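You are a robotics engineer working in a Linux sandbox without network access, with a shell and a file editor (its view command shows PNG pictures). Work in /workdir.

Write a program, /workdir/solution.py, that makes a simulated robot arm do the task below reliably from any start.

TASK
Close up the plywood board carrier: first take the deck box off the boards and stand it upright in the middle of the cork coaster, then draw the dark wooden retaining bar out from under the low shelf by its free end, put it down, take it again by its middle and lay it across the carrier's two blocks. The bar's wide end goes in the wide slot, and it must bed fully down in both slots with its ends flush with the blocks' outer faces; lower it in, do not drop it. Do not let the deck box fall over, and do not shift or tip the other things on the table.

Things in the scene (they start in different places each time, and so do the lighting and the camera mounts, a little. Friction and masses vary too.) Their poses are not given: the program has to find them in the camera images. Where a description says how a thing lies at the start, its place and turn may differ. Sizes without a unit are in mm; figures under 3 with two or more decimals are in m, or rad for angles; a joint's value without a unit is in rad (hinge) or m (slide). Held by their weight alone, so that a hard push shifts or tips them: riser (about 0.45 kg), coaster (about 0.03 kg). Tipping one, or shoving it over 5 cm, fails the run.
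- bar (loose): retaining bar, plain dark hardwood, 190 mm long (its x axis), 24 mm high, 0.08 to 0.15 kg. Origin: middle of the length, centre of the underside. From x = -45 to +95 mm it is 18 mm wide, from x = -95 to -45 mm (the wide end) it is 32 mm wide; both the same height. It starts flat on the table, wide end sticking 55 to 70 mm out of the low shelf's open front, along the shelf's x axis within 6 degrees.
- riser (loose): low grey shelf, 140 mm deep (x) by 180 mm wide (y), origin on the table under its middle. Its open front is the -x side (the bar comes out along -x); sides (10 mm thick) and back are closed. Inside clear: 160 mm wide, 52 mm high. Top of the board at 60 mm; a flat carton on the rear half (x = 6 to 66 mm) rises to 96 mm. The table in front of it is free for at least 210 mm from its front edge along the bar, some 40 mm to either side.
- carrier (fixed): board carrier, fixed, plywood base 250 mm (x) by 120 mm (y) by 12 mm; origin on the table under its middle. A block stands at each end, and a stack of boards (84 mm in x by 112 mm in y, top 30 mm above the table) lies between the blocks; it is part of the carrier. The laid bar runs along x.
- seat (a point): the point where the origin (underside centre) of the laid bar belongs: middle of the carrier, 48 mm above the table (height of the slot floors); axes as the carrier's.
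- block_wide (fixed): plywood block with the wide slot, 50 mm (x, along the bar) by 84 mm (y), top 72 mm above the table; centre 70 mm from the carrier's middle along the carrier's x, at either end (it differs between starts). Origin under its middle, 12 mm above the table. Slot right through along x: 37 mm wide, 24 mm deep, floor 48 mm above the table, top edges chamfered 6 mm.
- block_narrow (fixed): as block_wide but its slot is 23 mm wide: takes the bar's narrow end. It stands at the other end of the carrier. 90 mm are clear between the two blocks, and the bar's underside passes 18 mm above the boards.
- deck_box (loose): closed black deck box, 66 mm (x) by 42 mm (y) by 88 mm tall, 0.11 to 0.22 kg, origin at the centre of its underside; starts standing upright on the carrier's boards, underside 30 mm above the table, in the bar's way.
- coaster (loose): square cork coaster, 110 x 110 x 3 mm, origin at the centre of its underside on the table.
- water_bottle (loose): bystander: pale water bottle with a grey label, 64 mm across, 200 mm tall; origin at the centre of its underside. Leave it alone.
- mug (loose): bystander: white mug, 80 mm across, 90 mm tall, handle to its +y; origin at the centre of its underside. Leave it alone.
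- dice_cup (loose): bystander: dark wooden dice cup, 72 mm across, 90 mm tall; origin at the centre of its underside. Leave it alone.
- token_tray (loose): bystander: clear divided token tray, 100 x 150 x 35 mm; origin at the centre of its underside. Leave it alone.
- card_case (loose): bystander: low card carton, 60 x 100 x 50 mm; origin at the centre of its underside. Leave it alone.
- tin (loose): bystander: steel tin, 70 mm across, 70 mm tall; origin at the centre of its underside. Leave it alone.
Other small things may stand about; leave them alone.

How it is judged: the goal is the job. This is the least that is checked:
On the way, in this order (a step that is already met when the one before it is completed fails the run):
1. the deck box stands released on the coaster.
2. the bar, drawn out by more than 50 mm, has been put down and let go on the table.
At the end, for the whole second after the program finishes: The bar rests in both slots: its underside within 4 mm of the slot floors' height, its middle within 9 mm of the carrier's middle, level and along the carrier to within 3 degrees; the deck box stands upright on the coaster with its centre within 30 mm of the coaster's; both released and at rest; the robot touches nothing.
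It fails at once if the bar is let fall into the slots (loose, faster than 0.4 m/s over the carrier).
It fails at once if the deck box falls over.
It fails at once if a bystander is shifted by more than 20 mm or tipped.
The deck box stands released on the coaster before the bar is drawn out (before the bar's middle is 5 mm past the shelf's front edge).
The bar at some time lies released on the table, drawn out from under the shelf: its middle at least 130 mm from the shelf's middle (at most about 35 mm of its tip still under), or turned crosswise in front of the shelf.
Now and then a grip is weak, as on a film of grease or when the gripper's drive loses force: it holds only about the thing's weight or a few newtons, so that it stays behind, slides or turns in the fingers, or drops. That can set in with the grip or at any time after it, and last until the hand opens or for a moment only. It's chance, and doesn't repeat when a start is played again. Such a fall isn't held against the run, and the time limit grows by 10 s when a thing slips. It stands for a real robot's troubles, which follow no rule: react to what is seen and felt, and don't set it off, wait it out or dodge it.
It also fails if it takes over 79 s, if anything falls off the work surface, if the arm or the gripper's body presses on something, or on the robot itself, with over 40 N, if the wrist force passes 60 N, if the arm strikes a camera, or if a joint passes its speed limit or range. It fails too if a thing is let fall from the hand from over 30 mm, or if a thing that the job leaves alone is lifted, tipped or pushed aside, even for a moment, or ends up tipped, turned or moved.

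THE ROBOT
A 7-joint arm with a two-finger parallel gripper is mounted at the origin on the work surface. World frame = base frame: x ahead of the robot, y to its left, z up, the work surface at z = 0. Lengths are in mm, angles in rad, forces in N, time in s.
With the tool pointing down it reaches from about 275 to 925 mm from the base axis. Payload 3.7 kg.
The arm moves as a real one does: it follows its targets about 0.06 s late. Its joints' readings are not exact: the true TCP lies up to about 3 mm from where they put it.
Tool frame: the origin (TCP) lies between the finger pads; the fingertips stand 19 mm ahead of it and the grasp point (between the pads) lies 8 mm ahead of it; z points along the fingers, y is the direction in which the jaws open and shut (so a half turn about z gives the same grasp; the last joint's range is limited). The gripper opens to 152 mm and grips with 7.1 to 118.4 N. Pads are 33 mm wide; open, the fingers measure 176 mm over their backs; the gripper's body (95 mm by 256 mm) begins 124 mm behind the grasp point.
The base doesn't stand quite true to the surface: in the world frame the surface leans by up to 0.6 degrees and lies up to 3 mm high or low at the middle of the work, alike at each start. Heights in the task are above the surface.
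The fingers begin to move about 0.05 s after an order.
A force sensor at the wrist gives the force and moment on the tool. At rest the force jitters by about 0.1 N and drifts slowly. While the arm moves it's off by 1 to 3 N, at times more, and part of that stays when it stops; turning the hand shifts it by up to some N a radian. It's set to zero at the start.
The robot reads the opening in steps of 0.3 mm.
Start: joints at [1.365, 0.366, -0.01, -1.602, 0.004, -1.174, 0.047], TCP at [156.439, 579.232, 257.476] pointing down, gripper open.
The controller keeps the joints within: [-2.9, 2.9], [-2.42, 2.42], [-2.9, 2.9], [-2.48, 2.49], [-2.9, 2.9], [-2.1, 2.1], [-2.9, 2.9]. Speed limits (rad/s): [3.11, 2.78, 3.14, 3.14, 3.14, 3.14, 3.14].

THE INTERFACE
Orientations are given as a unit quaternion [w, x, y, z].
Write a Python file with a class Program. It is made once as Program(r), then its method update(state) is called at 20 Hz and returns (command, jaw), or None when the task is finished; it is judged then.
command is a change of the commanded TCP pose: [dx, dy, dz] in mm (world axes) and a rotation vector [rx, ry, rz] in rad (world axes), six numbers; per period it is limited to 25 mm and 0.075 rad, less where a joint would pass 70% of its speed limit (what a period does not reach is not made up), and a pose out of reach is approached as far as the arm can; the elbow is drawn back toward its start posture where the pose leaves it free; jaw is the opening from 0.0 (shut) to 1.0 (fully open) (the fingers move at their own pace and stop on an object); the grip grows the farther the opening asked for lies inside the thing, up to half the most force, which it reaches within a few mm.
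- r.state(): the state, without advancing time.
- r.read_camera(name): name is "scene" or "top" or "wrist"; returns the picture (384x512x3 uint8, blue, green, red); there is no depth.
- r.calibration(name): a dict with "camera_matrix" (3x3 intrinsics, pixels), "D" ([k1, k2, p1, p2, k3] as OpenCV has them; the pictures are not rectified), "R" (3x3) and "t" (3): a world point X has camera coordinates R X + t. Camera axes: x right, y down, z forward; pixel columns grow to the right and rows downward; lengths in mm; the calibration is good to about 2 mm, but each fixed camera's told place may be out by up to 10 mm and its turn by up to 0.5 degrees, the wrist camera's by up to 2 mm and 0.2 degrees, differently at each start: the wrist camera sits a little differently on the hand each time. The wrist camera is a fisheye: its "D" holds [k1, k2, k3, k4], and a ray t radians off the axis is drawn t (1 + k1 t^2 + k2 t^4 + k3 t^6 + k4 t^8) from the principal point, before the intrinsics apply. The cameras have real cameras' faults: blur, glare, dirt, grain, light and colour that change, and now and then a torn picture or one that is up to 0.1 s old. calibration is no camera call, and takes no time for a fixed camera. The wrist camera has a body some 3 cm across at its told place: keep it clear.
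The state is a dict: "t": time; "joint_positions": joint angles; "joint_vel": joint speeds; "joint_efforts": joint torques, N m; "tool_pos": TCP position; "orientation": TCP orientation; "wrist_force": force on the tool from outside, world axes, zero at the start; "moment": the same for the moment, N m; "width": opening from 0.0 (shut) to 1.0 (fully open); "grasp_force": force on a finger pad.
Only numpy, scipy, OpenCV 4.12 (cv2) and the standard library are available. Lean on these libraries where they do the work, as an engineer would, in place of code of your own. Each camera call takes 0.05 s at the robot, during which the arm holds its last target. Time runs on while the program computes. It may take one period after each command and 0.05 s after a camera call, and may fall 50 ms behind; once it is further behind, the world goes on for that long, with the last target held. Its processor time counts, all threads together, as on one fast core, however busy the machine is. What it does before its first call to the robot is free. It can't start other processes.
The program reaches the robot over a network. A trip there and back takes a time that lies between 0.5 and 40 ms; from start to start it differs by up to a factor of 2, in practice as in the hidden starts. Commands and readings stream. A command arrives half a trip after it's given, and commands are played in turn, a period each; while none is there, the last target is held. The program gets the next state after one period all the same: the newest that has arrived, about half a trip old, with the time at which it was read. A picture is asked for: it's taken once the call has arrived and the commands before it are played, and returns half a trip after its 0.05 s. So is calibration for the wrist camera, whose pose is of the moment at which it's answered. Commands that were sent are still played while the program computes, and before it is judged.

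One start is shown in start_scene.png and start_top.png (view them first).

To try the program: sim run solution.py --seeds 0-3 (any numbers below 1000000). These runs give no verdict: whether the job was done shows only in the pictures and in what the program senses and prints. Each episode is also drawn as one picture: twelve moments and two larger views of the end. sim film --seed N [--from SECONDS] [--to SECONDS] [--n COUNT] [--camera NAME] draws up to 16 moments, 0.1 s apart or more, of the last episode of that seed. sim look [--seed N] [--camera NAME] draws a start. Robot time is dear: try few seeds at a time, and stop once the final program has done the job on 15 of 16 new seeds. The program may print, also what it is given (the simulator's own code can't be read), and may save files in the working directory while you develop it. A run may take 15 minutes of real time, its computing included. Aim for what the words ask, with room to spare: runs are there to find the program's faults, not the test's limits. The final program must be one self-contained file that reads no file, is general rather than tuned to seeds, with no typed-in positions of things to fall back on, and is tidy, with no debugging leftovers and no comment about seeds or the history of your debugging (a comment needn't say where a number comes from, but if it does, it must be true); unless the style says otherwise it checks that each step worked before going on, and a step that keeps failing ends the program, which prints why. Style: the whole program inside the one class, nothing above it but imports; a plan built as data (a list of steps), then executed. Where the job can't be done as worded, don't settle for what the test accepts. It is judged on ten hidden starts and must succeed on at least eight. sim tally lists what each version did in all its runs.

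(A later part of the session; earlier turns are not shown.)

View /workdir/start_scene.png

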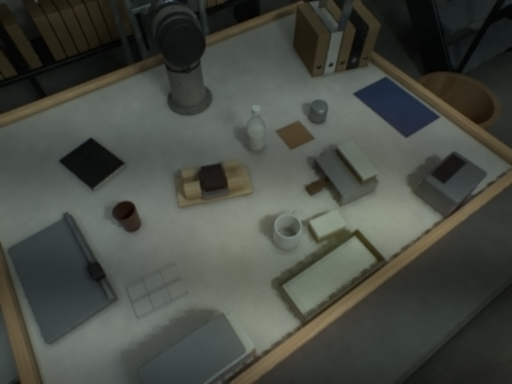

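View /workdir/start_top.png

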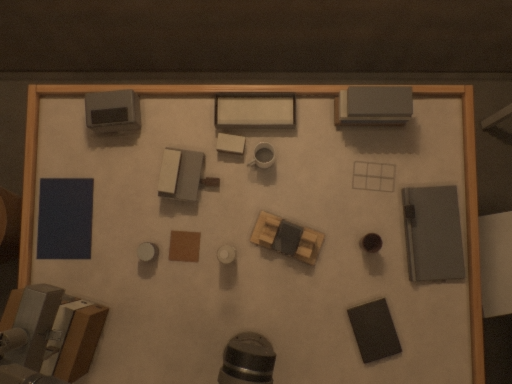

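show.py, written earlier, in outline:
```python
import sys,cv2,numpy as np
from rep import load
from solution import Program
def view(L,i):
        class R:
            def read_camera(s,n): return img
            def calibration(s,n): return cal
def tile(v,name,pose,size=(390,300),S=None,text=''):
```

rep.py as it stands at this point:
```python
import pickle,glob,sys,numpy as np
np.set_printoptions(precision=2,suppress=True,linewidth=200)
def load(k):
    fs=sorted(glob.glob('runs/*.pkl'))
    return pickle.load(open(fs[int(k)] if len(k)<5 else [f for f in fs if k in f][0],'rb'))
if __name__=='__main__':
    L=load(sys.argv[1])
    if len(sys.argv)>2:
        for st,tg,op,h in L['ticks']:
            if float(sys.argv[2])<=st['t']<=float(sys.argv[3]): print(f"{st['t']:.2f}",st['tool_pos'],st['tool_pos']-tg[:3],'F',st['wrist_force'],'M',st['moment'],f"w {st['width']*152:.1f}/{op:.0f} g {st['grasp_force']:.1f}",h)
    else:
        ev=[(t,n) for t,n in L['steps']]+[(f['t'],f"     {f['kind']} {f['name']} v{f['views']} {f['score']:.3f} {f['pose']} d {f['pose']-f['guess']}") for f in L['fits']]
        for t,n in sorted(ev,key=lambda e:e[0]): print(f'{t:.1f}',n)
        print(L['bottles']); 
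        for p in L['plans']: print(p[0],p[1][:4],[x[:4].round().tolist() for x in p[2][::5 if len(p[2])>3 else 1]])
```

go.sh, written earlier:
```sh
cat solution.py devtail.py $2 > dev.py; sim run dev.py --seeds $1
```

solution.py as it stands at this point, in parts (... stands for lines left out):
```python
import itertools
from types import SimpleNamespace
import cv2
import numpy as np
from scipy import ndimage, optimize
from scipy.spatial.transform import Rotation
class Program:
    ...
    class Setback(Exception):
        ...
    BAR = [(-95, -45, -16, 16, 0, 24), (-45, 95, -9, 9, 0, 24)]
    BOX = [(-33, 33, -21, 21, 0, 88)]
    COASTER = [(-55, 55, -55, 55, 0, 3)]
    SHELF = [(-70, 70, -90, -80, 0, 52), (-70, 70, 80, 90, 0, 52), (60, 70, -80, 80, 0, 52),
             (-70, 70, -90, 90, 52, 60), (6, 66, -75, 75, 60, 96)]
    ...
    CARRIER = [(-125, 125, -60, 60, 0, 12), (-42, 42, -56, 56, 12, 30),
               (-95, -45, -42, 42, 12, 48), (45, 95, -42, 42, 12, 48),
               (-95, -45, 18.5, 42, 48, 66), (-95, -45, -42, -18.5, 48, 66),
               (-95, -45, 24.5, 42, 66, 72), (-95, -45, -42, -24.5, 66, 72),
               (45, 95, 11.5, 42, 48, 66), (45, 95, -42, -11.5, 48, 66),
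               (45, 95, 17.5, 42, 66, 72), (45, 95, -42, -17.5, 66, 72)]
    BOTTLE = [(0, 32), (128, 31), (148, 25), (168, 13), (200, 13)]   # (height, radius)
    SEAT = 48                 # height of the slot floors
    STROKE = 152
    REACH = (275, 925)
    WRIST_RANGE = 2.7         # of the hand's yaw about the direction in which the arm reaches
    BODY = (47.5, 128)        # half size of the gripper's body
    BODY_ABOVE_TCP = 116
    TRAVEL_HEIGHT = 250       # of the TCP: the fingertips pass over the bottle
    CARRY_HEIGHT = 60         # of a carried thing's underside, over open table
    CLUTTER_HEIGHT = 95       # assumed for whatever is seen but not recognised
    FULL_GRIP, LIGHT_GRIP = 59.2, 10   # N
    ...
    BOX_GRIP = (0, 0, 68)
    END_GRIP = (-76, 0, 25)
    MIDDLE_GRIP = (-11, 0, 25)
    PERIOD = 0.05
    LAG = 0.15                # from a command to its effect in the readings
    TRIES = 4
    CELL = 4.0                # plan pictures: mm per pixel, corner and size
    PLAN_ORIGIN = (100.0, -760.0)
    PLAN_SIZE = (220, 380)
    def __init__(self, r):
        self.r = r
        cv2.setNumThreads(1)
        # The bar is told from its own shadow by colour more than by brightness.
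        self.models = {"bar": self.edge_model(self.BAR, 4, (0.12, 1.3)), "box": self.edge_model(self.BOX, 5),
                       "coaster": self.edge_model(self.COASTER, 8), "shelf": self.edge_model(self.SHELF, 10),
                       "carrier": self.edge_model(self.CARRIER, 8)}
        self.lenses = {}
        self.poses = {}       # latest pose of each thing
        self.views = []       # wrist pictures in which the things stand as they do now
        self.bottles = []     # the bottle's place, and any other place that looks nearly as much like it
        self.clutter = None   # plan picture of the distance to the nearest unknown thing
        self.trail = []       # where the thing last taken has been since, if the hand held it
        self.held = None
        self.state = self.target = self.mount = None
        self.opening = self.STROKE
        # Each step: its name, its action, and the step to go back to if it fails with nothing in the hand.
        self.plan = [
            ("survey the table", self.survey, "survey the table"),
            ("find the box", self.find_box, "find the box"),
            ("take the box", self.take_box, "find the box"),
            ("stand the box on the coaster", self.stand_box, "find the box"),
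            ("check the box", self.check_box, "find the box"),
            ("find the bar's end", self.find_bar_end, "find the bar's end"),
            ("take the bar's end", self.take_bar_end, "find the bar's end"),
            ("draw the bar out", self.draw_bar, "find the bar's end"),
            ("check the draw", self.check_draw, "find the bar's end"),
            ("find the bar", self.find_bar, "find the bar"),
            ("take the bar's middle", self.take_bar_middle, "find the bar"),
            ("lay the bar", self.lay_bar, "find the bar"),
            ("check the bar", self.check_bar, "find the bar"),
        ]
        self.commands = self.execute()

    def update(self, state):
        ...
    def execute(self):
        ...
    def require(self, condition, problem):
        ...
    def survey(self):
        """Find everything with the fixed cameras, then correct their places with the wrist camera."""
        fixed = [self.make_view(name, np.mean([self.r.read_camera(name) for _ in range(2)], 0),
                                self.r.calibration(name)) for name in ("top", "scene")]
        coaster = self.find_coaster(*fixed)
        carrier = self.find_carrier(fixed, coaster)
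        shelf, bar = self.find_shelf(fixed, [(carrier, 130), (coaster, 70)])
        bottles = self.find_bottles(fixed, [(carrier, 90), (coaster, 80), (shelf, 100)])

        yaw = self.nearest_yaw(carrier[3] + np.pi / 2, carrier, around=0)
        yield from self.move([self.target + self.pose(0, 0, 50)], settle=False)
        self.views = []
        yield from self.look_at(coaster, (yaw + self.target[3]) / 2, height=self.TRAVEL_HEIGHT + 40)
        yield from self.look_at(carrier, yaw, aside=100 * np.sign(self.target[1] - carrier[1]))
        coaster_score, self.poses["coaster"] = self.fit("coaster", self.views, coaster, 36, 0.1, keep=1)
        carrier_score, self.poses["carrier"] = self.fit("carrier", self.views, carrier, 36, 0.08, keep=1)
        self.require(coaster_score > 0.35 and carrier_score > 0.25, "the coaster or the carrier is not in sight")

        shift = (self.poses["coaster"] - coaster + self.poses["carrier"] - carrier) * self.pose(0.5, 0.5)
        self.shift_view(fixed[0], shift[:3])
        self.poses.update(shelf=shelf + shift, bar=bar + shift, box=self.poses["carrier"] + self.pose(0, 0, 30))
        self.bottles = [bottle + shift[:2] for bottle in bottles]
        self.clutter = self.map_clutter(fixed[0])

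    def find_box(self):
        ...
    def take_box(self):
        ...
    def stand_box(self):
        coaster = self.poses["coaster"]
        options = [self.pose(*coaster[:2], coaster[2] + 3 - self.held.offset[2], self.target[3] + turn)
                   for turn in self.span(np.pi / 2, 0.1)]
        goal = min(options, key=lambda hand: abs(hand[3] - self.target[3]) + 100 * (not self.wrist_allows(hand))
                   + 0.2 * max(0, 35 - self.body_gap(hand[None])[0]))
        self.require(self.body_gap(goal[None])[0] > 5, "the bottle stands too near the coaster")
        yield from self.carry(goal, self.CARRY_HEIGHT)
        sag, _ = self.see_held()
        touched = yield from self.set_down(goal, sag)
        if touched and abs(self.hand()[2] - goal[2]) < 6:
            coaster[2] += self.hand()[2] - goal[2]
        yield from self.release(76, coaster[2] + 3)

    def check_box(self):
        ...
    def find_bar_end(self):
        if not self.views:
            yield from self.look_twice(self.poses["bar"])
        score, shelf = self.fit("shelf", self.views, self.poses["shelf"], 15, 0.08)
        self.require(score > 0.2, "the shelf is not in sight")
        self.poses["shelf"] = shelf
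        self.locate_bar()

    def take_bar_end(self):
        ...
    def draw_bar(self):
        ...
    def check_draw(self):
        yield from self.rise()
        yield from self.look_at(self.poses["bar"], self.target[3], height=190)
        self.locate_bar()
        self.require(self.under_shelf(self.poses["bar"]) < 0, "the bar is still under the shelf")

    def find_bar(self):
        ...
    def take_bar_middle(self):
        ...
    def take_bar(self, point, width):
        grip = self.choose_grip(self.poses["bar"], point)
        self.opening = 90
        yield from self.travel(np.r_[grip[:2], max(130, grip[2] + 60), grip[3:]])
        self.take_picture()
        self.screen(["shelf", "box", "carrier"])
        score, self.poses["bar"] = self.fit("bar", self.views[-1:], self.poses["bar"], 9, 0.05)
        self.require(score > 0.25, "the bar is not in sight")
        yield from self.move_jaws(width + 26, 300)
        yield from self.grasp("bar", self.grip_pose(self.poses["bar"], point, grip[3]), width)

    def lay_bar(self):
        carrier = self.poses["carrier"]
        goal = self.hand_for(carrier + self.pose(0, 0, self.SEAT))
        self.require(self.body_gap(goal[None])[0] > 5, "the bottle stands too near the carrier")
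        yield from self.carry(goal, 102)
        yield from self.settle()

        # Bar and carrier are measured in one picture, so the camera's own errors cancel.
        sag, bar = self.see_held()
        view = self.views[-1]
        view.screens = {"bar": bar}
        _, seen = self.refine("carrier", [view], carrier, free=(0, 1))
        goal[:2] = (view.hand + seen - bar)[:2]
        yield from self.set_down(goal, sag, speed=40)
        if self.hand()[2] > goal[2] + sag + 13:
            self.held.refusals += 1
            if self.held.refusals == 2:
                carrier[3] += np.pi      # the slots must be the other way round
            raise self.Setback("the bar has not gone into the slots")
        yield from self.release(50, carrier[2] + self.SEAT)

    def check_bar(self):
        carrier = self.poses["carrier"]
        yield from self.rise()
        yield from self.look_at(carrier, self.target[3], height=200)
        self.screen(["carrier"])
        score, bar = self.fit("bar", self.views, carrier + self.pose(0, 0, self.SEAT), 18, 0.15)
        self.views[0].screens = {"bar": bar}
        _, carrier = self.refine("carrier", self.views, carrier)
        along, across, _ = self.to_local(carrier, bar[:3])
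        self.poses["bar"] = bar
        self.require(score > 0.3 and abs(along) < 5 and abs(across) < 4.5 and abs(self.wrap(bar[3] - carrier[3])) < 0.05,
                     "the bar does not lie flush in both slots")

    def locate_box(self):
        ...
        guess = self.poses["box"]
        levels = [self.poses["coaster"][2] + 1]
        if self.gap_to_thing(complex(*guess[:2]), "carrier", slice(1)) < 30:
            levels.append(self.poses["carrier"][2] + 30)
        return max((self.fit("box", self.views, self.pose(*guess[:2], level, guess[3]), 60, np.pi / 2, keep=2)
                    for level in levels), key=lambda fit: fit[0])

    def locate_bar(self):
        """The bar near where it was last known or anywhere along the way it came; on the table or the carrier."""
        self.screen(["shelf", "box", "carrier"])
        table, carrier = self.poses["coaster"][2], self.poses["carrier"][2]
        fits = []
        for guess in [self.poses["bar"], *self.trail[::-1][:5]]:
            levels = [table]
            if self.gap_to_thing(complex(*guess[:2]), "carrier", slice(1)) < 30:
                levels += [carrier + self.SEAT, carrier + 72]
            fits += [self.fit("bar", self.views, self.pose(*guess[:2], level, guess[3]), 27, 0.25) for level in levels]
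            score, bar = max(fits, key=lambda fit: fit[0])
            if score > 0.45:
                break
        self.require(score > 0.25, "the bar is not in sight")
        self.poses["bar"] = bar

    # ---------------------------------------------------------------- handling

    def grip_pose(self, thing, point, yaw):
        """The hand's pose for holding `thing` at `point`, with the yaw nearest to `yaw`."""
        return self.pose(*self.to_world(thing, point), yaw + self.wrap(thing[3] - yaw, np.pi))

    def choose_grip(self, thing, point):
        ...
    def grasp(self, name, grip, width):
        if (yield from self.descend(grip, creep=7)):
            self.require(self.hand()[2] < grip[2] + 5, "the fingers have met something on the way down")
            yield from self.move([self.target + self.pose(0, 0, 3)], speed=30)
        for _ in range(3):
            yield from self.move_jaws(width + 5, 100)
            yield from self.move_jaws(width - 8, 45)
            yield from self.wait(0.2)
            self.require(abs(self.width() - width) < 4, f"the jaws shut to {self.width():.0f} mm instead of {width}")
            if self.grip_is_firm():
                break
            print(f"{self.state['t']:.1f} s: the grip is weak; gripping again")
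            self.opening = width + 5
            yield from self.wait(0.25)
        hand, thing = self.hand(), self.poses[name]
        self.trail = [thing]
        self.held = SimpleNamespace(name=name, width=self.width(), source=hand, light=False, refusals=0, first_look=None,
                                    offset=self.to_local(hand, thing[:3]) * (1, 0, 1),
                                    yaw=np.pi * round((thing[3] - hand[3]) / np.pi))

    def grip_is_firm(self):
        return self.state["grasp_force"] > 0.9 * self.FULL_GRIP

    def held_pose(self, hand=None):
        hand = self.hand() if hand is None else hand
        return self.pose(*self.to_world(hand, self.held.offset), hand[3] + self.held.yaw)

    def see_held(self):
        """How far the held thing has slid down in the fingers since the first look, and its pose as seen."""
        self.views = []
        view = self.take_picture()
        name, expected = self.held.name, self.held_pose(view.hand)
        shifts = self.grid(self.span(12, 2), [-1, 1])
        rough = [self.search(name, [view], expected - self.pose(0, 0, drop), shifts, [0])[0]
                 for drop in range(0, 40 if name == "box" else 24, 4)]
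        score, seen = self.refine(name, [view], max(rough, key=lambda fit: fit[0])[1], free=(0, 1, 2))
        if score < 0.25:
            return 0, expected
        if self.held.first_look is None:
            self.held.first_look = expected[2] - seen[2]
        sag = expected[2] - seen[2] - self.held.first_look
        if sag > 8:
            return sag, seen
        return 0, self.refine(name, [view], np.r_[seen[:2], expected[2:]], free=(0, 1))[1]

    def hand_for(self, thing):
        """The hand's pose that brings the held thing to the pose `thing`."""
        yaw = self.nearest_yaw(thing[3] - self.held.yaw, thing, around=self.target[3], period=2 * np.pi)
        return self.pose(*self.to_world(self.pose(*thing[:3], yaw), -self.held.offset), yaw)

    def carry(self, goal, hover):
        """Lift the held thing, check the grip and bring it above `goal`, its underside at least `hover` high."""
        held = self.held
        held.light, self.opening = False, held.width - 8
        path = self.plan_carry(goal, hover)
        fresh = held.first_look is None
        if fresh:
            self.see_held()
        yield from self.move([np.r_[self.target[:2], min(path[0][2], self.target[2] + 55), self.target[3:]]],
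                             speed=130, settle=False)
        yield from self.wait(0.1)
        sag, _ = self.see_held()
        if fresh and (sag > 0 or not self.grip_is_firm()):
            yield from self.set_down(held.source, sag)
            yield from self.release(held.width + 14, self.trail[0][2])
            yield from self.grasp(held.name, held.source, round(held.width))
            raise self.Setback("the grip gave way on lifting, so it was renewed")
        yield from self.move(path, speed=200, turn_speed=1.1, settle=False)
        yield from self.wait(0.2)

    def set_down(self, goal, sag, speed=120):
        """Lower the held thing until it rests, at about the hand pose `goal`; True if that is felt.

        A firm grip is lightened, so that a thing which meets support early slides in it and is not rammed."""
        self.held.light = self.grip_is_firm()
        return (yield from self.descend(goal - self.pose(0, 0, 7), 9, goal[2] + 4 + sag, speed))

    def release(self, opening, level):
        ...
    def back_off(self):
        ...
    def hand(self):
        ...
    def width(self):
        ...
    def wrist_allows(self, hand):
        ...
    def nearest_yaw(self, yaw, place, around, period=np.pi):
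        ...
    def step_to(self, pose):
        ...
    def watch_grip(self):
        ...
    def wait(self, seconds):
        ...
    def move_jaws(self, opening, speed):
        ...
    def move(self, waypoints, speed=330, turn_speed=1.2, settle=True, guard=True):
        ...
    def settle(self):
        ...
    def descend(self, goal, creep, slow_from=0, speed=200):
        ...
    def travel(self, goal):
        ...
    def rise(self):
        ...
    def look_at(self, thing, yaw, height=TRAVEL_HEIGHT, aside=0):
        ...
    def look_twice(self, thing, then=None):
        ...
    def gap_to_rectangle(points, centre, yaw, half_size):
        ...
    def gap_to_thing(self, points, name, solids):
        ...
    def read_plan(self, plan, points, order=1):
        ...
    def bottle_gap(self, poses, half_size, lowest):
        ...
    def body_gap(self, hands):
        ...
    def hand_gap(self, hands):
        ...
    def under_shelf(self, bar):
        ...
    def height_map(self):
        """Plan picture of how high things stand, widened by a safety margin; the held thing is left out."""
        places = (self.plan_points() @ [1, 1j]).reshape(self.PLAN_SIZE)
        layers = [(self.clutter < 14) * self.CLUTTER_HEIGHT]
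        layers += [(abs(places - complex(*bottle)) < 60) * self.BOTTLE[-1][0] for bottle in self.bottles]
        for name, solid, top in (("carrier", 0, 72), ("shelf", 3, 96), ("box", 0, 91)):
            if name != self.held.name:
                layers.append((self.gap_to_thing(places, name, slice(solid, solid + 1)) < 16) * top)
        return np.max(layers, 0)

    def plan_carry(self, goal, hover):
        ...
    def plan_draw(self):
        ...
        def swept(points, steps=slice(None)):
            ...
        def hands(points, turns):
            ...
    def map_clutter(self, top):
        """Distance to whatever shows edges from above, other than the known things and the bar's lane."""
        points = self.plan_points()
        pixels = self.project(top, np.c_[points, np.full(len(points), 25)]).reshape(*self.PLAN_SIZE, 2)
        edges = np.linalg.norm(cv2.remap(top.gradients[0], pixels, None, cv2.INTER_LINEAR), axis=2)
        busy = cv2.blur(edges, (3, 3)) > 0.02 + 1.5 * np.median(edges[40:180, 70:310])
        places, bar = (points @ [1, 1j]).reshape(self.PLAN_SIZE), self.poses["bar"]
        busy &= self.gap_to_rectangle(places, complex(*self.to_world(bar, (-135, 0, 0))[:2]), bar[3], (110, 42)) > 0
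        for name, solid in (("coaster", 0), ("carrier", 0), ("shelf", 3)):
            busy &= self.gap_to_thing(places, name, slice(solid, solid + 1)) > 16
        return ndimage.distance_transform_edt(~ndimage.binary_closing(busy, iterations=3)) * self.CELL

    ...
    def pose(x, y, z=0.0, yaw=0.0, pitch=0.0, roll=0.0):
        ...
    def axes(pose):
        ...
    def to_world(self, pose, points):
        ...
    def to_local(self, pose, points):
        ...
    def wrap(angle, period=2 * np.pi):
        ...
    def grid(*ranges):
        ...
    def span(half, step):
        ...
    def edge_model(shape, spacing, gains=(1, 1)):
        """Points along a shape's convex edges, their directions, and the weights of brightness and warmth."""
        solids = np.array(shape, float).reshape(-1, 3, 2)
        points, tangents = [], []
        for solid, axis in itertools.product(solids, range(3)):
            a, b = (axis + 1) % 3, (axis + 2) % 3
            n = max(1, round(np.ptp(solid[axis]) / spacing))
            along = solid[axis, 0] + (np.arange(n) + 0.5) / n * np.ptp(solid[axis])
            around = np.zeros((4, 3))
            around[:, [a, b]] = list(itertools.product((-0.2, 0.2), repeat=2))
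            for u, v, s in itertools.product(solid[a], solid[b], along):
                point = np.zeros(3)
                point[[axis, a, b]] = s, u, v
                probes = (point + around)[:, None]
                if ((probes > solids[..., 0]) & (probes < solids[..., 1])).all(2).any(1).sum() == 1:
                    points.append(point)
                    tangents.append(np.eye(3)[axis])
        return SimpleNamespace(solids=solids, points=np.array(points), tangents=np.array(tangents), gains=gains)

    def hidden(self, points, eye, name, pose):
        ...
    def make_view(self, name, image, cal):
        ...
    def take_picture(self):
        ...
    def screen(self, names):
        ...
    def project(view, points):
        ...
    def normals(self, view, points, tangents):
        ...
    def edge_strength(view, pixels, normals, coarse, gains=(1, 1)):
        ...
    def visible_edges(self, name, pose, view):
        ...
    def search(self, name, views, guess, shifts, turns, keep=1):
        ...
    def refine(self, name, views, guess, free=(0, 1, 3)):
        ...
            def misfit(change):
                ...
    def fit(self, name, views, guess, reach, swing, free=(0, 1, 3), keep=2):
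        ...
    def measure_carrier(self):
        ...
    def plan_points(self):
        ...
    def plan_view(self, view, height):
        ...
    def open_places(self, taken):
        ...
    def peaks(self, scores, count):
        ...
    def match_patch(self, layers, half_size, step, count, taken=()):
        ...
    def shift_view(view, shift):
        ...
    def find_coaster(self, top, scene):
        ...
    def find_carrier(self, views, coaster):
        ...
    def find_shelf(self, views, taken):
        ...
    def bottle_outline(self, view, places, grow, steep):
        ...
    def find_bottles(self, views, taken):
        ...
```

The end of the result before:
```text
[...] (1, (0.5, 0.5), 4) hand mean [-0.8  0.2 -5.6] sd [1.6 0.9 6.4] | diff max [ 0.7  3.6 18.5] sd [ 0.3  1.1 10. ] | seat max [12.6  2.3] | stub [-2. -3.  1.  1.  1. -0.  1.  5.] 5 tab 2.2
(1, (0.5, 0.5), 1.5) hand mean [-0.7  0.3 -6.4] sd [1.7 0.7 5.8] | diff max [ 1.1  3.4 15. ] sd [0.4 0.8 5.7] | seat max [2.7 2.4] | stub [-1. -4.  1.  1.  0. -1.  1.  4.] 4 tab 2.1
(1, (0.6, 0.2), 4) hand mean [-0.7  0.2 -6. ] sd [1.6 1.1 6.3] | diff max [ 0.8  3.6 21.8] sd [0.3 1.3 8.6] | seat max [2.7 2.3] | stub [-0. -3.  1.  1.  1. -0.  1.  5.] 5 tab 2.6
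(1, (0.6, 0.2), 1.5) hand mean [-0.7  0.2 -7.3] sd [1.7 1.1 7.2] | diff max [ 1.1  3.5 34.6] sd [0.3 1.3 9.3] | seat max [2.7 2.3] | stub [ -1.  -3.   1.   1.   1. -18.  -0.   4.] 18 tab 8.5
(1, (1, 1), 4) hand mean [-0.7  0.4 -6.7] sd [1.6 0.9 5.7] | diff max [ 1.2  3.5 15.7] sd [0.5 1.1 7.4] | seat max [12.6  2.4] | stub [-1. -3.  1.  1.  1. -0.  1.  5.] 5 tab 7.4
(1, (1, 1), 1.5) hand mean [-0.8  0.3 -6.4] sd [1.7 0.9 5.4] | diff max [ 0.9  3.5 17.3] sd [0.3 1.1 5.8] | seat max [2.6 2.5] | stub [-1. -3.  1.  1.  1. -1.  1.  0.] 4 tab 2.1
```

```bash
cd /workdir; cat > e4.py <<'E'
exec(open('ed.py').read())
sub("        # The bar is told from","        self.lenses = {}",'''        # The bar's short edges count extra, and colour rather than brightness tells it from its shadow.
        self.models = {"bar": self.edge_model(self.BAR, (5, 1.5, 5), gains=(0.28, 0.6)),
                       "box": self.edge_model(self.BOX, 5), "coaster": self.edge_model(self.COASTER, 8),
                       "shelf": self.edge_model(self.SHELF, 10), "carrier": self.edge_model(self.CARRIER, 8)}
''')
rep("np.ptp(solid[axis]) / spacing))","np.ptp(solid[axis]) / np.broadcast_to(spacing, 3)[axis]))")
sub("    def see_held(","    def hand_for",'''    def box_sag(self):
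        """How far the held box has slid down in the fingers; 0 unless it clearly has."""
        self.views = []
        view = self.take_picture()
        expected, shifts = self.held_pose(view.hand), self.grid(self.span(10, 2), [-1, 1])
        rough = [self.search("box", [view], expected - self.pose(0, 0, drop), shifts, [0])[0] for drop in range(0, 40, 4)]
        score, seen = self.refine("box", [view], max(rough, key=lambda fit: fit[0])[1], free=(0, 1, 2))
        sag = expected[2] - seen[2]
        return sag if score > 0.4 and sag > 14 else 0

''')
rep(", refusals=0, first_look=None,",", refusals=0,")
rep("        sag, _ = self.see_held()\n        touched = yield from self.set_down(goal, sag)","        touched = yield from self.set_down(goal, self.box_sag())")
sub("        fresh = held.first_look is None","            yield from self.set_down(held.source",'''        fresh = np.linalg.norm((self.target - held.source)[:3]) < 12 and not held.refusals
        yield from self.move([np.r_[self.target[:2], min(path[0][2], self.target[2] + 55), self.target[3:]]],
                             speed=130, settle=False)
        yield from self.wait(0.15)
        sag = self.box_sag() if held.name == "box" else 0
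        if fresh and (sag > 0 or not self.grip_is_firm()):
''')
sub("        sag, bar = self.see_held()","            self.held.refusals += 1",'''        self.views = []
        view = self.take_picture()
        score, bar = self.fit("bar", [view], self.held_pose(view.hand), 15, 0, free=(0, 1))
        if score > 0.25:
            view.screens = {"bar": bar}
            _, seen = self.refine("carrier", [view], carrier, free=(0, 1))
            goal[:2] = (view.hand + seen - bar)[:2]
        yield from self.set_down(goal, speed=40)
        if self.hand()[2] > goal[2] + 14:
''')
rep("def set_down(self, goal, sag, speed=120)","def set_down(self, goal, sag=0, speed=120)")
sub("    def locate_bar(","    # ---------------------------------------------------------------- handling",'''    def bar_guesses(self):
        """Where the bar may be, likeliest first, each with how far (mm, rad) it may be out."""
        yield self.poses["bar"], 21, 0.2
        for pose in self.trail[::-1][:5]:
            yield pose, 21, 0.2
        darkness, warmth = self.plan_view(self.views[-1], 24)
        brown = np.clip(darkness / 0.8, 0, 1) * np.clip(warmth / 0.25, 0, 1)
        brown *= (np.linalg.norm(self.plan_points() - self.poses["bar"][:2], axis=1) < 280).reshape(self.PLAN_SIZE)
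        for _, pose in self.match_patch([(brown, (0, 95))], (95, 12), 0.12, 2):
            yield pose, 27, 0.15
            yield pose + self.pose(0, 0, 0, np.pi), 27, 0.15

    def locate_bar(self, trust_first=False):
        """Fit the bar, lying on the table or on the carrier."""
        self.screen(["shelf", "box", "carrier"])
        table, carrier = self.poses["coaster"][2], self.poses["carrier"][2]
        best = 0, None
        for guess, reach, swing in self.bar_guesses():
            gap = self.gap_to_thing(complex(*guess[:2]), "carrier", slice(1))
            for level in [table] * int(gap > -10) + [carrier + self.SEAT, carrier + 72] * int(gap < 10):
                score, bar = self.fit("bar", self.views, self.pose(*guess[:2], level, guess[3]), reach, swing)
                shown = len(self.visible_edges("bar", bar, self.views[-1])[0])
                best = max(best, (score * min(1, shown / 50), bar), key=lambda fit: fit[0])
            if trust_first and best[0] > 0.3:
                break
        self.require(best[0] > 0.2, "the bar is not in sight")
        self.poses["bar"] = best[1]

''')
rep('''        self.poses["shelf"] = shelf
        self.locate_bar()''','''        self.poses["shelf"] = shelf
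        self.locate_bar(trust_first=not self.trail)''')
rep('''height=190)
        self.locate_bar()''','''height=190)
        self.locate_bar(trust_first=True)''')
rep("0.02 + 1.5 * np.median","0.007 + 1.8 * np.median")
rep("(self.clutter < 14) *","(self.clutter < 18) *")
rep('self.require(score > 0.25, "the bar is not in sight")','self.require(score > 0.2, "the bar is not in sight")')
rep("self.require(score > 0.3 and abs(along)","self.require(score > 0.25 and abs(along)")
save()
E
python3 e4.py
cat > inj.py <<'E'
_B3=Program
class Program(_B3):
    WHAT=None
    def __init__(self,r):
        super().__init__(r); self._t0=None; self._done=False
        if self.WHAT=='box': self.plan=self.plan[:5]
    def plan_carry(self,*a):
        p=super().plan_carry(*a)
        if self.held.name==self.WHAT and self._t0 is None:
            self._at=p[np.random.default_rng().integers(6,36)]
        return p
    def update(self,st):
        out=super().update(st)
        if out is None: return out
        if self._t0 is None and self.held and self.held.name==self.WHAT and hasattr(self,'_at') and np.linalg.norm((self.target-self._at)[:3])<14:
            self._t0=st['t']; self._w=self.held.width; print('inject',round(st['t'],1),self.target)
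        if self._t0 is not None and st['t']<self._t0+0.22: return out[0],(self._w+0.6)/152
        return out
E
(cat inj.py; echo "Program.WHAT='box'") > ib.py; (cat inj.py; echo "Program.WHAT='bar'") > ir.py
sh go.sh 16-19 ib.py; sh go.sh 20-22 ir.py
```

```text
seed 16: ran (28.7 s, 2.38 s of it while the program computed)
  peaks (forces smoothed over 0.04 s; joint_speed as a share of its limit): {'wrist_N': 4.6, 'joint_speed': 0.49}
  printed:
    /workdir/runs/1799225296.227006.pkl
    inject 12.3 [486.32  16.9  176.74   1.4    0.     0.  ]
    12.7 s: could not stand the box on the coaster: the box has slipped out of the fingers
    16.1 s: could not take the box: the bottle is in the gripper's way
    19.6 s: could not take the box: the bottle is in the gripper's way
    23.5 s: could not take the box: the bottle is in the gripper's way
    27.1 s: could not take the box: the bottle is in the gripper's way
    Giving up: 'take the box' failed 4 times.
seed 17: ran (58.07 s, 3.37 s of it while the program computed)
  peaks (forces smoothed over 0.04 s; joint_speed as a share of its limit): {'wrist_N': 15.54, 'joint_speed': 0.39}
  printed:
    /workdir/runs/1799225296.144590.pkl
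    16.1 s: could not stand the box on the coaster: the grip gave way on lifting, so it was renewed
    inject 18.6 [531.89  83.83 157.62  -1.08   0.     0.  ]
    19.0 s: could not stand the box on the coaster: the box has slipped out of the fingers
    24.9 s: could not take the box: the box is not in sight
    33.5 s: could not take the box: the jaws shut to 34 mm instead of 42
    40.9 s: could not take the box: the jaws shut to 34 mm instead of 42
    44.2 s: could not find the box: the box is not in sight
    48.3 s: could not find the box: the box is not in sight
    52.4 s: could not find the box: the box is not in sight
    56.4 s: could not find the box: the box is not in sight
    Giving up: 'find the box' failed 4 times.
seed 18: stopped at 24.50 s: the force at the wrist passed 60 N (24.5 s, 1.93 s of it while the program computed)
  peaks (forces smoothed over 0.04 s; joint_speed as a share of its limit): {'wrist_N': 75.7, 'joint_speed': 0.52}
  printed:
    /workdir/runs/1799225296.146536.pkl
    inject 12.7 [413.26 172.14 177.61   1.26   0.     0.  ]
    13.1 s: could not stand the box on the coaster: the box has slipped out of the fingers
    18.4 s: could not take the box: the box is not in sight
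seed 19: ran (32.74 s, 1.67 s of it while the program computed)
  peaks (forces smoothed over 0.04 s; joint_speed as a share of its limit): {'wrist_N': 4.22, 'joint_speed': 0.29}
  printed:
    /workdir/runs/1799225296.164575.pkl
    inject 15.3 [520.68 127.96 176.9   -1.37   0.     0.  ]
    15.8 s: could not stand the box on the coaster: the box has slipped out of the fingers
    Done at 31.4 s.
seed 16 drawn, picture: /workdir/pics/film_34_16.png
seed 17 drawn, picture: /workdir/pics/film_34_17.png
seed 18 drawn, picture: /workdir/pics/film_34_18.png
seed 19 drawn, picture: /workdir/pics/film_34_19.png
4 run
seed 20: stopped at 43.73 s: the force at the wrist passed 60 N (43.73 s, 2.25 s of it while the program computed)
  peaks (forces smoothed over 0.04 s; joint_speed as a share of its limit): {'wrist_N': 85.59, 'joint_speed': 0.3}
  printed:
    /workdir/runs/1799225343.832275.pkl
    11.8 s: the grip is weak; gripping again
    12.6 s: the grip is weak; gripping again
    inject 37.0 [634.63  23.82 131.97  -1.12   0.     0.  ]
    37.4 s: could not lay the bar: the bar has slipped out of the fingers
seed 21: ran (66.74 s, 2.42 s of it while the program computed)
  peaks (forces smoothed over 0.04 s; joint_speed as a share of its limit): {'wrist_N': 17.14, 'joint_speed': 0.39}
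  printed:
    /workdir/runs/1799225343.879557.pkl
    11.4 s: the grip is weak; gripping again
    12.2 s: the grip is weak; gripping again
    13.1 s: the grip is weak; gripping again
    13.4 s: could not stand the box on the coaster: the box has slipped out of the fingers
    inject 49.6 [ 510.54 -138.85  131.66    1.55    0.      0.  ]
    50.0 s: could not lay the bar: the bar has slipped out of the fingers
    Done at 65.3 s.
seed 22: ran (68.88 s, 3.82 s of it while the program computed)
  peaks (forces smoothed over 0.04 s; joint_speed as a share of its limit): {'wrist_N': 18.16, 'joint_speed': 0.43}
  printed:
    /workdir/runs/1799225343.815292.pkl
    inject 35.8 [563.05  26.67 132.07  -0.62   0.     0.  ]
    36.2 s: could not lay the bar: the bar has slipped out of the fingers
    43.9 s: could not take the bar's middle: the jaws shut to 24 mm instead of 18
    51.7 s: could not take the bar's middle: the jaws shut to 24 mm instead of 18
    59.6 s: could not take the bar's middle: the jaws shut to 24 mm instead of 18
    67.6 s: could not take the bar's middle: the jaws shut to 24 mm instead of 18
    Giving up: 'take the bar's middle' failed 4 times.
seed 20 drawn, picture: /workdir/pics/film_37_20.png
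seed 21 drawn, picture: /workdir/pics/film_37_21.png
seed 22 drawn, picture: /workdir/pics/film_37_22.png
3 run
```

```bash
cd /workdir; cat > raw.py <<'E'
from show import *
o=[]
for k,t0,n in [a.split(':') for a in sys.argv[1:]]:
    L=load(k)
    vs=[v for v in L['views'] if v[0]=='wrist' and v[3]['t']>=float(t0)][:int(n)]
    for v in vs:
        im=np.clip(v[1][:290]/np.percentile(v[1][:250],90)*210,0,255).astype(np.uint8); cv2.putText(im,f"{k} {v[3]['t']:.1f}",(3,14),0,.5,(0,0,255),1); o.append(im)
sheet(o,4)
E
python3 raw.py 227006:12.7:2 144590:19:2 146536:13:2 164575:15.8:2 832275:37.4:3 879557:50:2 815292:36.2:3; python3 rep.py 879557 10.8 13.6 | cut -c1-150;  python3 rep.py 832275 | tail -40 | head -34
```

View /workdir/m.png

```text
10.80 [ 411.07 -288.39   95.58] [ 0.43  0.12 -2.68] F [ 0.8  -0.79  0.3 ] M [-0.06 -0.11  0.02] w 70.0/56 g 0.0 None
10.85 [ 410.72 -288.16   95.59] [ 0.08  0.35 -2.66] F [-0.13 -0.08 -0.34] M [0.03 0.   0.01] w 65.3/52 g 0.0 None
10.90 [ 410.53 -288.09   96.  ] [-0.11  0.42 -2.26] F [-0.28 -0.13 -0.11] M [0.03 0.02 0.  ] w 60.6/47 g 0.0 None
10.95 [ 410.64 -288.13   96.62] [ 0.    0.38 -1.63] F [-0.34 -0.17  0.15] M [0.   0.02 0.01] w 56.0/45 g 0.0 None
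11.00 [ 410.79 -288.24   97.28] [ 0.15  0.27 -0.98] F [-0.73 -0.29 -0.01] M [-0.01  0.02 -0.  ] w 51.1/43 g 0.0 None
11.05 [ 410.93 -288.31   97.83] [ 0.28  0.2  -0.42] F [-0.36 -0.18  0.12] M [0.01 0.   0.01] w 47.4/40 g 0.0 None
11.10 [ 411.05 -288.35   98.25] [ 0.4   0.17 -0.01] F [-0.16 -0.28  0.21] M [ 0.01  0.01 -0.01] w 44.6/38 g 0.0 None
11.15 [ 411.06 -288.34   98.53] [0.42 0.17 0.28] F [-0.37 -0.43 -0.31] M [-0.04  0.07  0.01] w 42.2/36 g 0.1 None
11.20 [ 411.03 -288.28   98.67] [0.38 0.24 0.42] F [-0.24 -0.13 -1.38] M [0.01 0.01 0.03] w 41.7/34 g 59.2 None
11.25 [ 410.99 -288.19   98.73] [0.34 0.32 0.48] F [-0.15 -0.25 -1.36] M [0.02 0.02 0.01] w 41.7/34 g 59.2 None
11.30 [ 410.92 -288.13   98.76] [0.28 0.38 0.51] F [-0.05 -0.22 -1.39] M [-0.01  0.02  0.01] w 41.7/34 g 59.2 None
11.35 [ 410.87 -288.07   98.79] [0.23 0.44 0.53] F [-0.04 -0.17 -1.33] M [-0.    0.02  0.01] w 41.7/34 g 59.2 None
11.40 [ 410.85 -288.08   98.83] [0.21 0.43 0.58] F [-0.16 -0.19 -1.29] M [-0.01  0.01  0.  ] w 41.7/34 g 29.0 None
11.45 [ 410.8  -288.04   98.87] [0.16 0.47 0.62] F [-0.17 -0.2  -1.33] M [0.   0.01 0.01] w 41.7/47 g 25.5 None
11.50 [ 410.73 -288.     98.88] [0.09 0.52 0.62] F [-0.25 -0.17 -1.41] M [-0.02  0.02 -0.  ] w 41.7/47 g 25.2 None
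11.55 [ 410.74 -288.02   98.96] [0.09 0.49 0.7 ] F [-0.1  -0.26  0.14] M [-0.    0.01 -0.01] w 43.8/47 g 0.0 None
11.60 [ 410.75 -287.98   99.01] [0.11 0.53 0.75] F [-0.14 -0.11  0.23] M [-0.02  0.01  0.  ] w 45.9/47 g 0.0 None
11.65 [ 410.68 -287.99   99.02] [0.04 0.52 0.77] F [-0.17 -0.2  -0.06] M [-0.    0.01 -0.  ] w 46.7/47 g 0.0 None
11.70 [ 410.64 -287.94   99.04] [-0.    0.58  0.79] F [ 0.   -0.22  0.  ] M [-0.01  0.01  0.  ] w 46.9/47 g 0.0 None
11.75 [ 410.54 -287.86   99.01] [-0.1   0.66  0.76] F [-0.09 -0.19  0.04] M [-0.    0.01  0.01] w 46.9/45 g 0.0 None
11.80 [ 410.5  -287.81   99.01] [-0.14  0.7   0.76] F [-0.07 -0.33  0.24] M [-0.01  0.02  0.01] w 46.9/43 g 0.0 None
11.85 [ 410.44 -287.77   99.01] [-0.2   0.74  0.75] F [-0.19 -0.17  0.08] M [-0.    0.03  0.01] w 45.9/40 g 0.0 None
11.90 [ 410.37 -287.72   99.  ] [-0.27  0.79  0.75] F [-0.22 -0.29 -0.04] M [-0.01  0.01  0.01] w 44.1/38 g 0.0 None
11.95 [ 410.33 -287.66   98.99] [-0.31  0.85  0.73] F [-0.17 -0.35  0.15] M [-0.   -0.   -0.01] w 42.2/36 g 0.0 None
12.00 [ 410.31 -287.65   98.99] [-0.34  0.86  0.73] F [ 0.19 -0.63 -0.53] M [-0.07 -0.09 -0.01] w 41.7/34 g 59.2 None
12.05 [ 410.29 -287.61   99.  ] [-0.35  0.9   0.74] F [ 0.13 -0.39  0.07] M [-0.07 -0.08 -0.  ] w 41.7/34 g 59.2 None
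12.10 [ 410.2  -287.59   98.99] [-0.45  0.92  0.74] F [ 0.21 -0.4   0.04] M [-0.06 -0.1   0.  ] w 41.7/34 g 59.2 None
12.15 [ 410.17 -287.54   98.99] [-0.47  0.97  0.73] F [ 0.06 -0.48 -0.1 ] M [-0.07 -0.1  -0.  ] w 41.7/34 g 59.2 None
12.20 [ 410.16 -287.5    99.  ] [-0.48  1.01  0.75] F [ 0.21 -0.28  0.2 ] M [ 0.   -0.13  0.01] w 41.7/34 g 22.0 None
12.25 [ 410.14 -287.46   99.01] [-0.5   1.05  0.75] F [-0.23 -0.    0.58] M [ 0.05 -0.05 -0.01] w 41.7/47 g 18.1 None
12.30 [ 410.21 -287.54   98.98] [-0.43  0.98  0.73] F [-0.46  0.28  1.34] M [0.18 0.1  0.02] w 41.7/47 g 17.7 None
12.35 [ 410.36 -287.7    98.96] [-0.28  0.81  0.7 ] F [-0.24 -0.34  0.13] M [-0.01  0.03  0.01] w 44.1/47 g 0.0 None
12.40 [ 410.5  -287.87   98.95] [-0.14  0.64  0.69] F [ 0.04 -0.39 -0.  ] M [-0.03  0.01  0.01] w 45.9/47 g 0.0 None
12.45 [ 410.61 -287.95   98.96] [-0.04  0.56  0.7 ] F [-0.18 -0.35  0.03] M [-0.02  0.01  0.01] w 46.7/47 g 0.0 None
12.50 [ 410.62 -287.97   98.95] [-0.02  0.54  0.7 ] F [-0.19 -0.28 -0.03] M [-0.    0.01 -0.  ] w 46.9/47 g 0.0 None
12.55 [ 410.69 -287.98   98.94] [0.05 0.53 0.68] F [-0.11 -0.18  0.03] M [0.   0.01 0.  ] w 46.9/45 g 0.0 None
12.60 [ 410.73 -288.01   98.95] [0.09 0.5  0.69] F [-0.03 -0.25 -0.04] M [-0.  0. -0.] w 46.9/43 g 0.0 None
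12.65 [ 410.75 -288.03   98.95] [0.11 0.48 0.7 ] F [-0.2  -0.35 -0.01] M [-0.    0.03  0.01] w 45.9/40 g 0.0 None
12.70 [ 410.75 -288.05   98.96] [0.11 0.46 0.7 ] F [-0.13 -0.22 -0.04] M [-0.01  0.01  0.02] w 44.1/38 g 0.0 None
12.75 [ 410.76 -288.04   98.94] [0.12 0.47 0.69] F [-0.4  -0.27  0.28] M [-0.05  0.09  0.01] w 42.2/36 g 0.2 None
12.80 [ 410.76 -288.05   98.97] [0.12 0.46 0.71] F [-0.2  -0.15 -0.12] M [0.01 0.05 0.  ] w 41.7/34 g 59.2 None
12.85 [ 410.72 -288.07   98.96] [0.08 0.44 0.7 ] F [-0.27 -0.26  0.14] M [-0.    0.05  0.02] w 41.7/34 g 59.2 None
12.90 [ 410.78 -288.08   98.98] [0.14 0.43 0.72] F [-0.29 -0.29 -0.07] M [ 0.01  0.06 -0.  ] w 41.7/34 g 59.2 None
12.95 [ 410.77 -288.04   98.95] [0.12 0.48 0.7 ] F [-0.38 -0.27  0.16] M [-0.01  0.07  0.01] w 41.7/34 g 59.2 None
13.00 [ 410.81 -288.01   98.95] [0.17 0.5  0.69] F [-0.18 -0.05  0.3 ] M [ 0.11 -0.03  0.01] w 41.7/34 g 14.2 None
13.05 [ 410.86 -288.04   98.97] [0.22 0.47 0.72] F [-0.24 -0.08  0.28] M [ 0.06 -0.    0.01] w 41.7/47 g 3.6 None
13.10 [ 410.89 -288.02   98.98] [0.25 0.49 0.72] F [-0.12 -0.03  0.05] M [ 0.06 -0.02  0.01] w 42.0/47 g 2.8 None
13.15 [ 410.87 -288.04   98.97] [0.23 0.47 0.71] F [-0.05 -0.24  0.08] M [-0.01  0.02  0.02] w 44.1/47 g 0.0 None
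13.20 [ 410.87 -288.12   98.99] [0.23 0.39 0.73] F [-0.05 -0.25  0.07] M [-0.01  0.01  0.01] w 45.9/47 g 0.0 None
13.25 [ 410.84 -288.13   98.96] [0.2  0.39 0.7 ] F [-0.19 -0.27  0.03] M [-0.01  0.04  0.01] w 46.7/47 g 0.0 None
13.30 [ 410.86 -288.09   98.96] [0.21 0.42 0.7 ] F [-0.14 -0.19  0.13] M [-0.01  0.01  0.01] w 46.9/39 g 0.0 box
13.35 [ 410.89 -288.1    98.99] [ 0.25  0.41 -0.89] F [-0.1  -0.28 -0.11] M [0.   0.02 0.01] w 46.9/39 g 0.0 box
13.40 [ 410.86 -288.08   98.98] [ 0.21  0.43 -4.15] F [-0.08 -0.14 -0.24] M [-0.01  0.01  0.01] w 44.3/39 g 0.0 box
13.45 [ 411.04 -288.27   99.36] [ 0.39  0.24 -3.77] F [-0.13  0.06 -1.78] M [ 0.02  0.02 -0.  ] w 41.7/39 g 59.2 None
13.50 [ 411.31 -288.61  100.71] [ 0.66 -0.1  -2.42] F [ 1.35 -1.1  -2.01] M [-0.12 -0.16  0.01] w 41.7/39 g 59.2 None
13.55 [ 410.88 -288.4   102.42] [ 0.24  0.11 -0.71] F [-0.51 -0.49 -0.67] M [0.01 0.04 0.  ] w 41.7/39 g 59.2 None
13.60 [ 410.73 -288.23  103.41] [0.09 0.28 0.28] F [-0.13 -0.53 -0.63] M [0.02 0.04 0.01] w 41.7/39 g 59.2 None
16.3      refine box v[6] 0.631 [465.91  88.56  62.82   1.49   0.     0.  ] d [ 0.53 -0.86 -0.55  0.    0.    0.  ]
18.6 check the box
21.4 find the bar's end
21.4 take the bar's end
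21.4      fit box v[7, 8] 0.593 [464.7   88.63   4.14   1.49   0.     0.  ] d [0.16 1.09 0.   0.   0.   0.  ]
21.4      fit shelf v[7, 8] 0.507 [516.41 279.34   1.14   1.69   0.     0.  ] d [0.17 1.93 0.   0.01 0.   0.  ]
21.4      fit bar v[7, 8] 0.461 [539.23 243.1    1.14   1.78   0.     0.  ] d [-5.64  2.61  0.    0.1   0.    0.  ]
22.5      fit bar v[9] 0.475 [539.44 242.96   1.14   1.77   0.     0.  ] d [ 0.2  -0.14  0.   -0.01  0.    0.  ]
25.1 draw the bar out
29.1 check the draw
31.1 find the bar
31.1 take the bar's middle
31.1      fit bar v[10] 0.493 [621.8  148.29   1.14   2.67   0.     0.  ] d [1.25 1.49 0.   0.   0.   0.  ]
32.6      fit bar v[11] 0.537 [621.95 148.15   1.14   2.66   0.     0.  ] d [ 0.15 -0.14  0.   -0.01  0.    0.  ]
35.2 lay the bar
37.7 find the bar
40.5 take the bar's middle
40.5      fit bar v[12, 13] 0.184 [662.59  -0.5   48.51   1.4    0.     0.  ] d [26.74 -5.46  0.   -0.44  0.    0.  ]
40.5      fit bar v[12, 13] 0.178 [662.34   2.86  72.51   1.44   0.     0.  ] d [26.49 -2.1   0.   -0.4   0.    0.  ]
40.5      fit bar v[12, 13] 0.184 [662.59  -0.5   48.51   1.4    0.     0.  ] d [26.74 -5.46  0.   -0.44  0.    0.  ]
40.5      fit bar v[12, 13] 0.178 [662.34   2.86  72.51   1.44   0.     0.  ] d [26.49 -2.1   0.   -0.4   0.    0.  ]
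40.5      fit bar v[12, 13] 0.043 [632.24  33.98   1.14   2.21   0.     0.  ] d [  0.02 -10.32   0.     0.15   0.     0.  ]
40.5      fit bar v[12, 13] 0.110 [620.14  50.47  48.51   2.08   0.     0.  ] d [-12.08   6.17   0.     0.02   0.     0.  ]
40.5      fit bar v[12, 13] 0.095 [610.63  49.6   72.51   2.16   0.     0.  ] d [-21.58   5.31   0.     0.1    0.     0.  ]
40.5      fit bar v[12, 13] 0.084 [619.56  70.95   1.14   2.48   0.     0.  ] d [ -9.38 -12.31   0.     0.2    0.     0.  ]
40.5      fit bar v[12, 13] 0.151 [613.25 115.39   1.14   2.64   0.     0.  ] d [-13.69   2.01   0.     0.21   0.     0.  ]
40.5      fit bar v[12, 13] 0.176 [590.03 132.28   1.14   2.77   0.     0.  ] d [-31.91 -15.87   0.     0.11   0.     0.  ]
40.5      fit bar v[12, 13] 0.353 [667.46  35.32   1.14   1.22   0.     0.  ] d [-8.54 -0.68  0.   -0.1   0.    0.  ]
40.5      fit bar v[12, 13] 0.275 [668.42  53.67  48.51   1.23   0.     0.  ] d [-7.58 17.67  0.   -0.09  0.    0.  ]
40.5      fit bar v[12, 13] 0.258 [665.47  53.95  72.51   1.27   0.     0.  ] d [-10.53  17.95   0.    -0.05   0.     0.  ]
40.5      fit bar v[12, 13] 0.287 [670.37  36.06   1.14   4.34   0.     0.  ] d [-5.63  0.06  0.   -0.12  0.    0.  ]
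40.5      fit bar v[12, 13] 0.217 [665.93  23.31  48.51   4.37   0.     0.  ] d [-10.07 -12.69   0.    -0.09   0.     0.  ]
40.5      fit bar v[12, 13] 0.219 [678.89  47.39  72.51   4.32   0.     0.  ] d [ 2.89 11.39  0.   -0.14  0.    0.  ]
40.5      fit bar v[12, 13] 0.349 [501.72 137.88   1.14   1.72   0.     0.  ] d [ 1.72 17.88  0.   -0.2   0.    0.  ]
```

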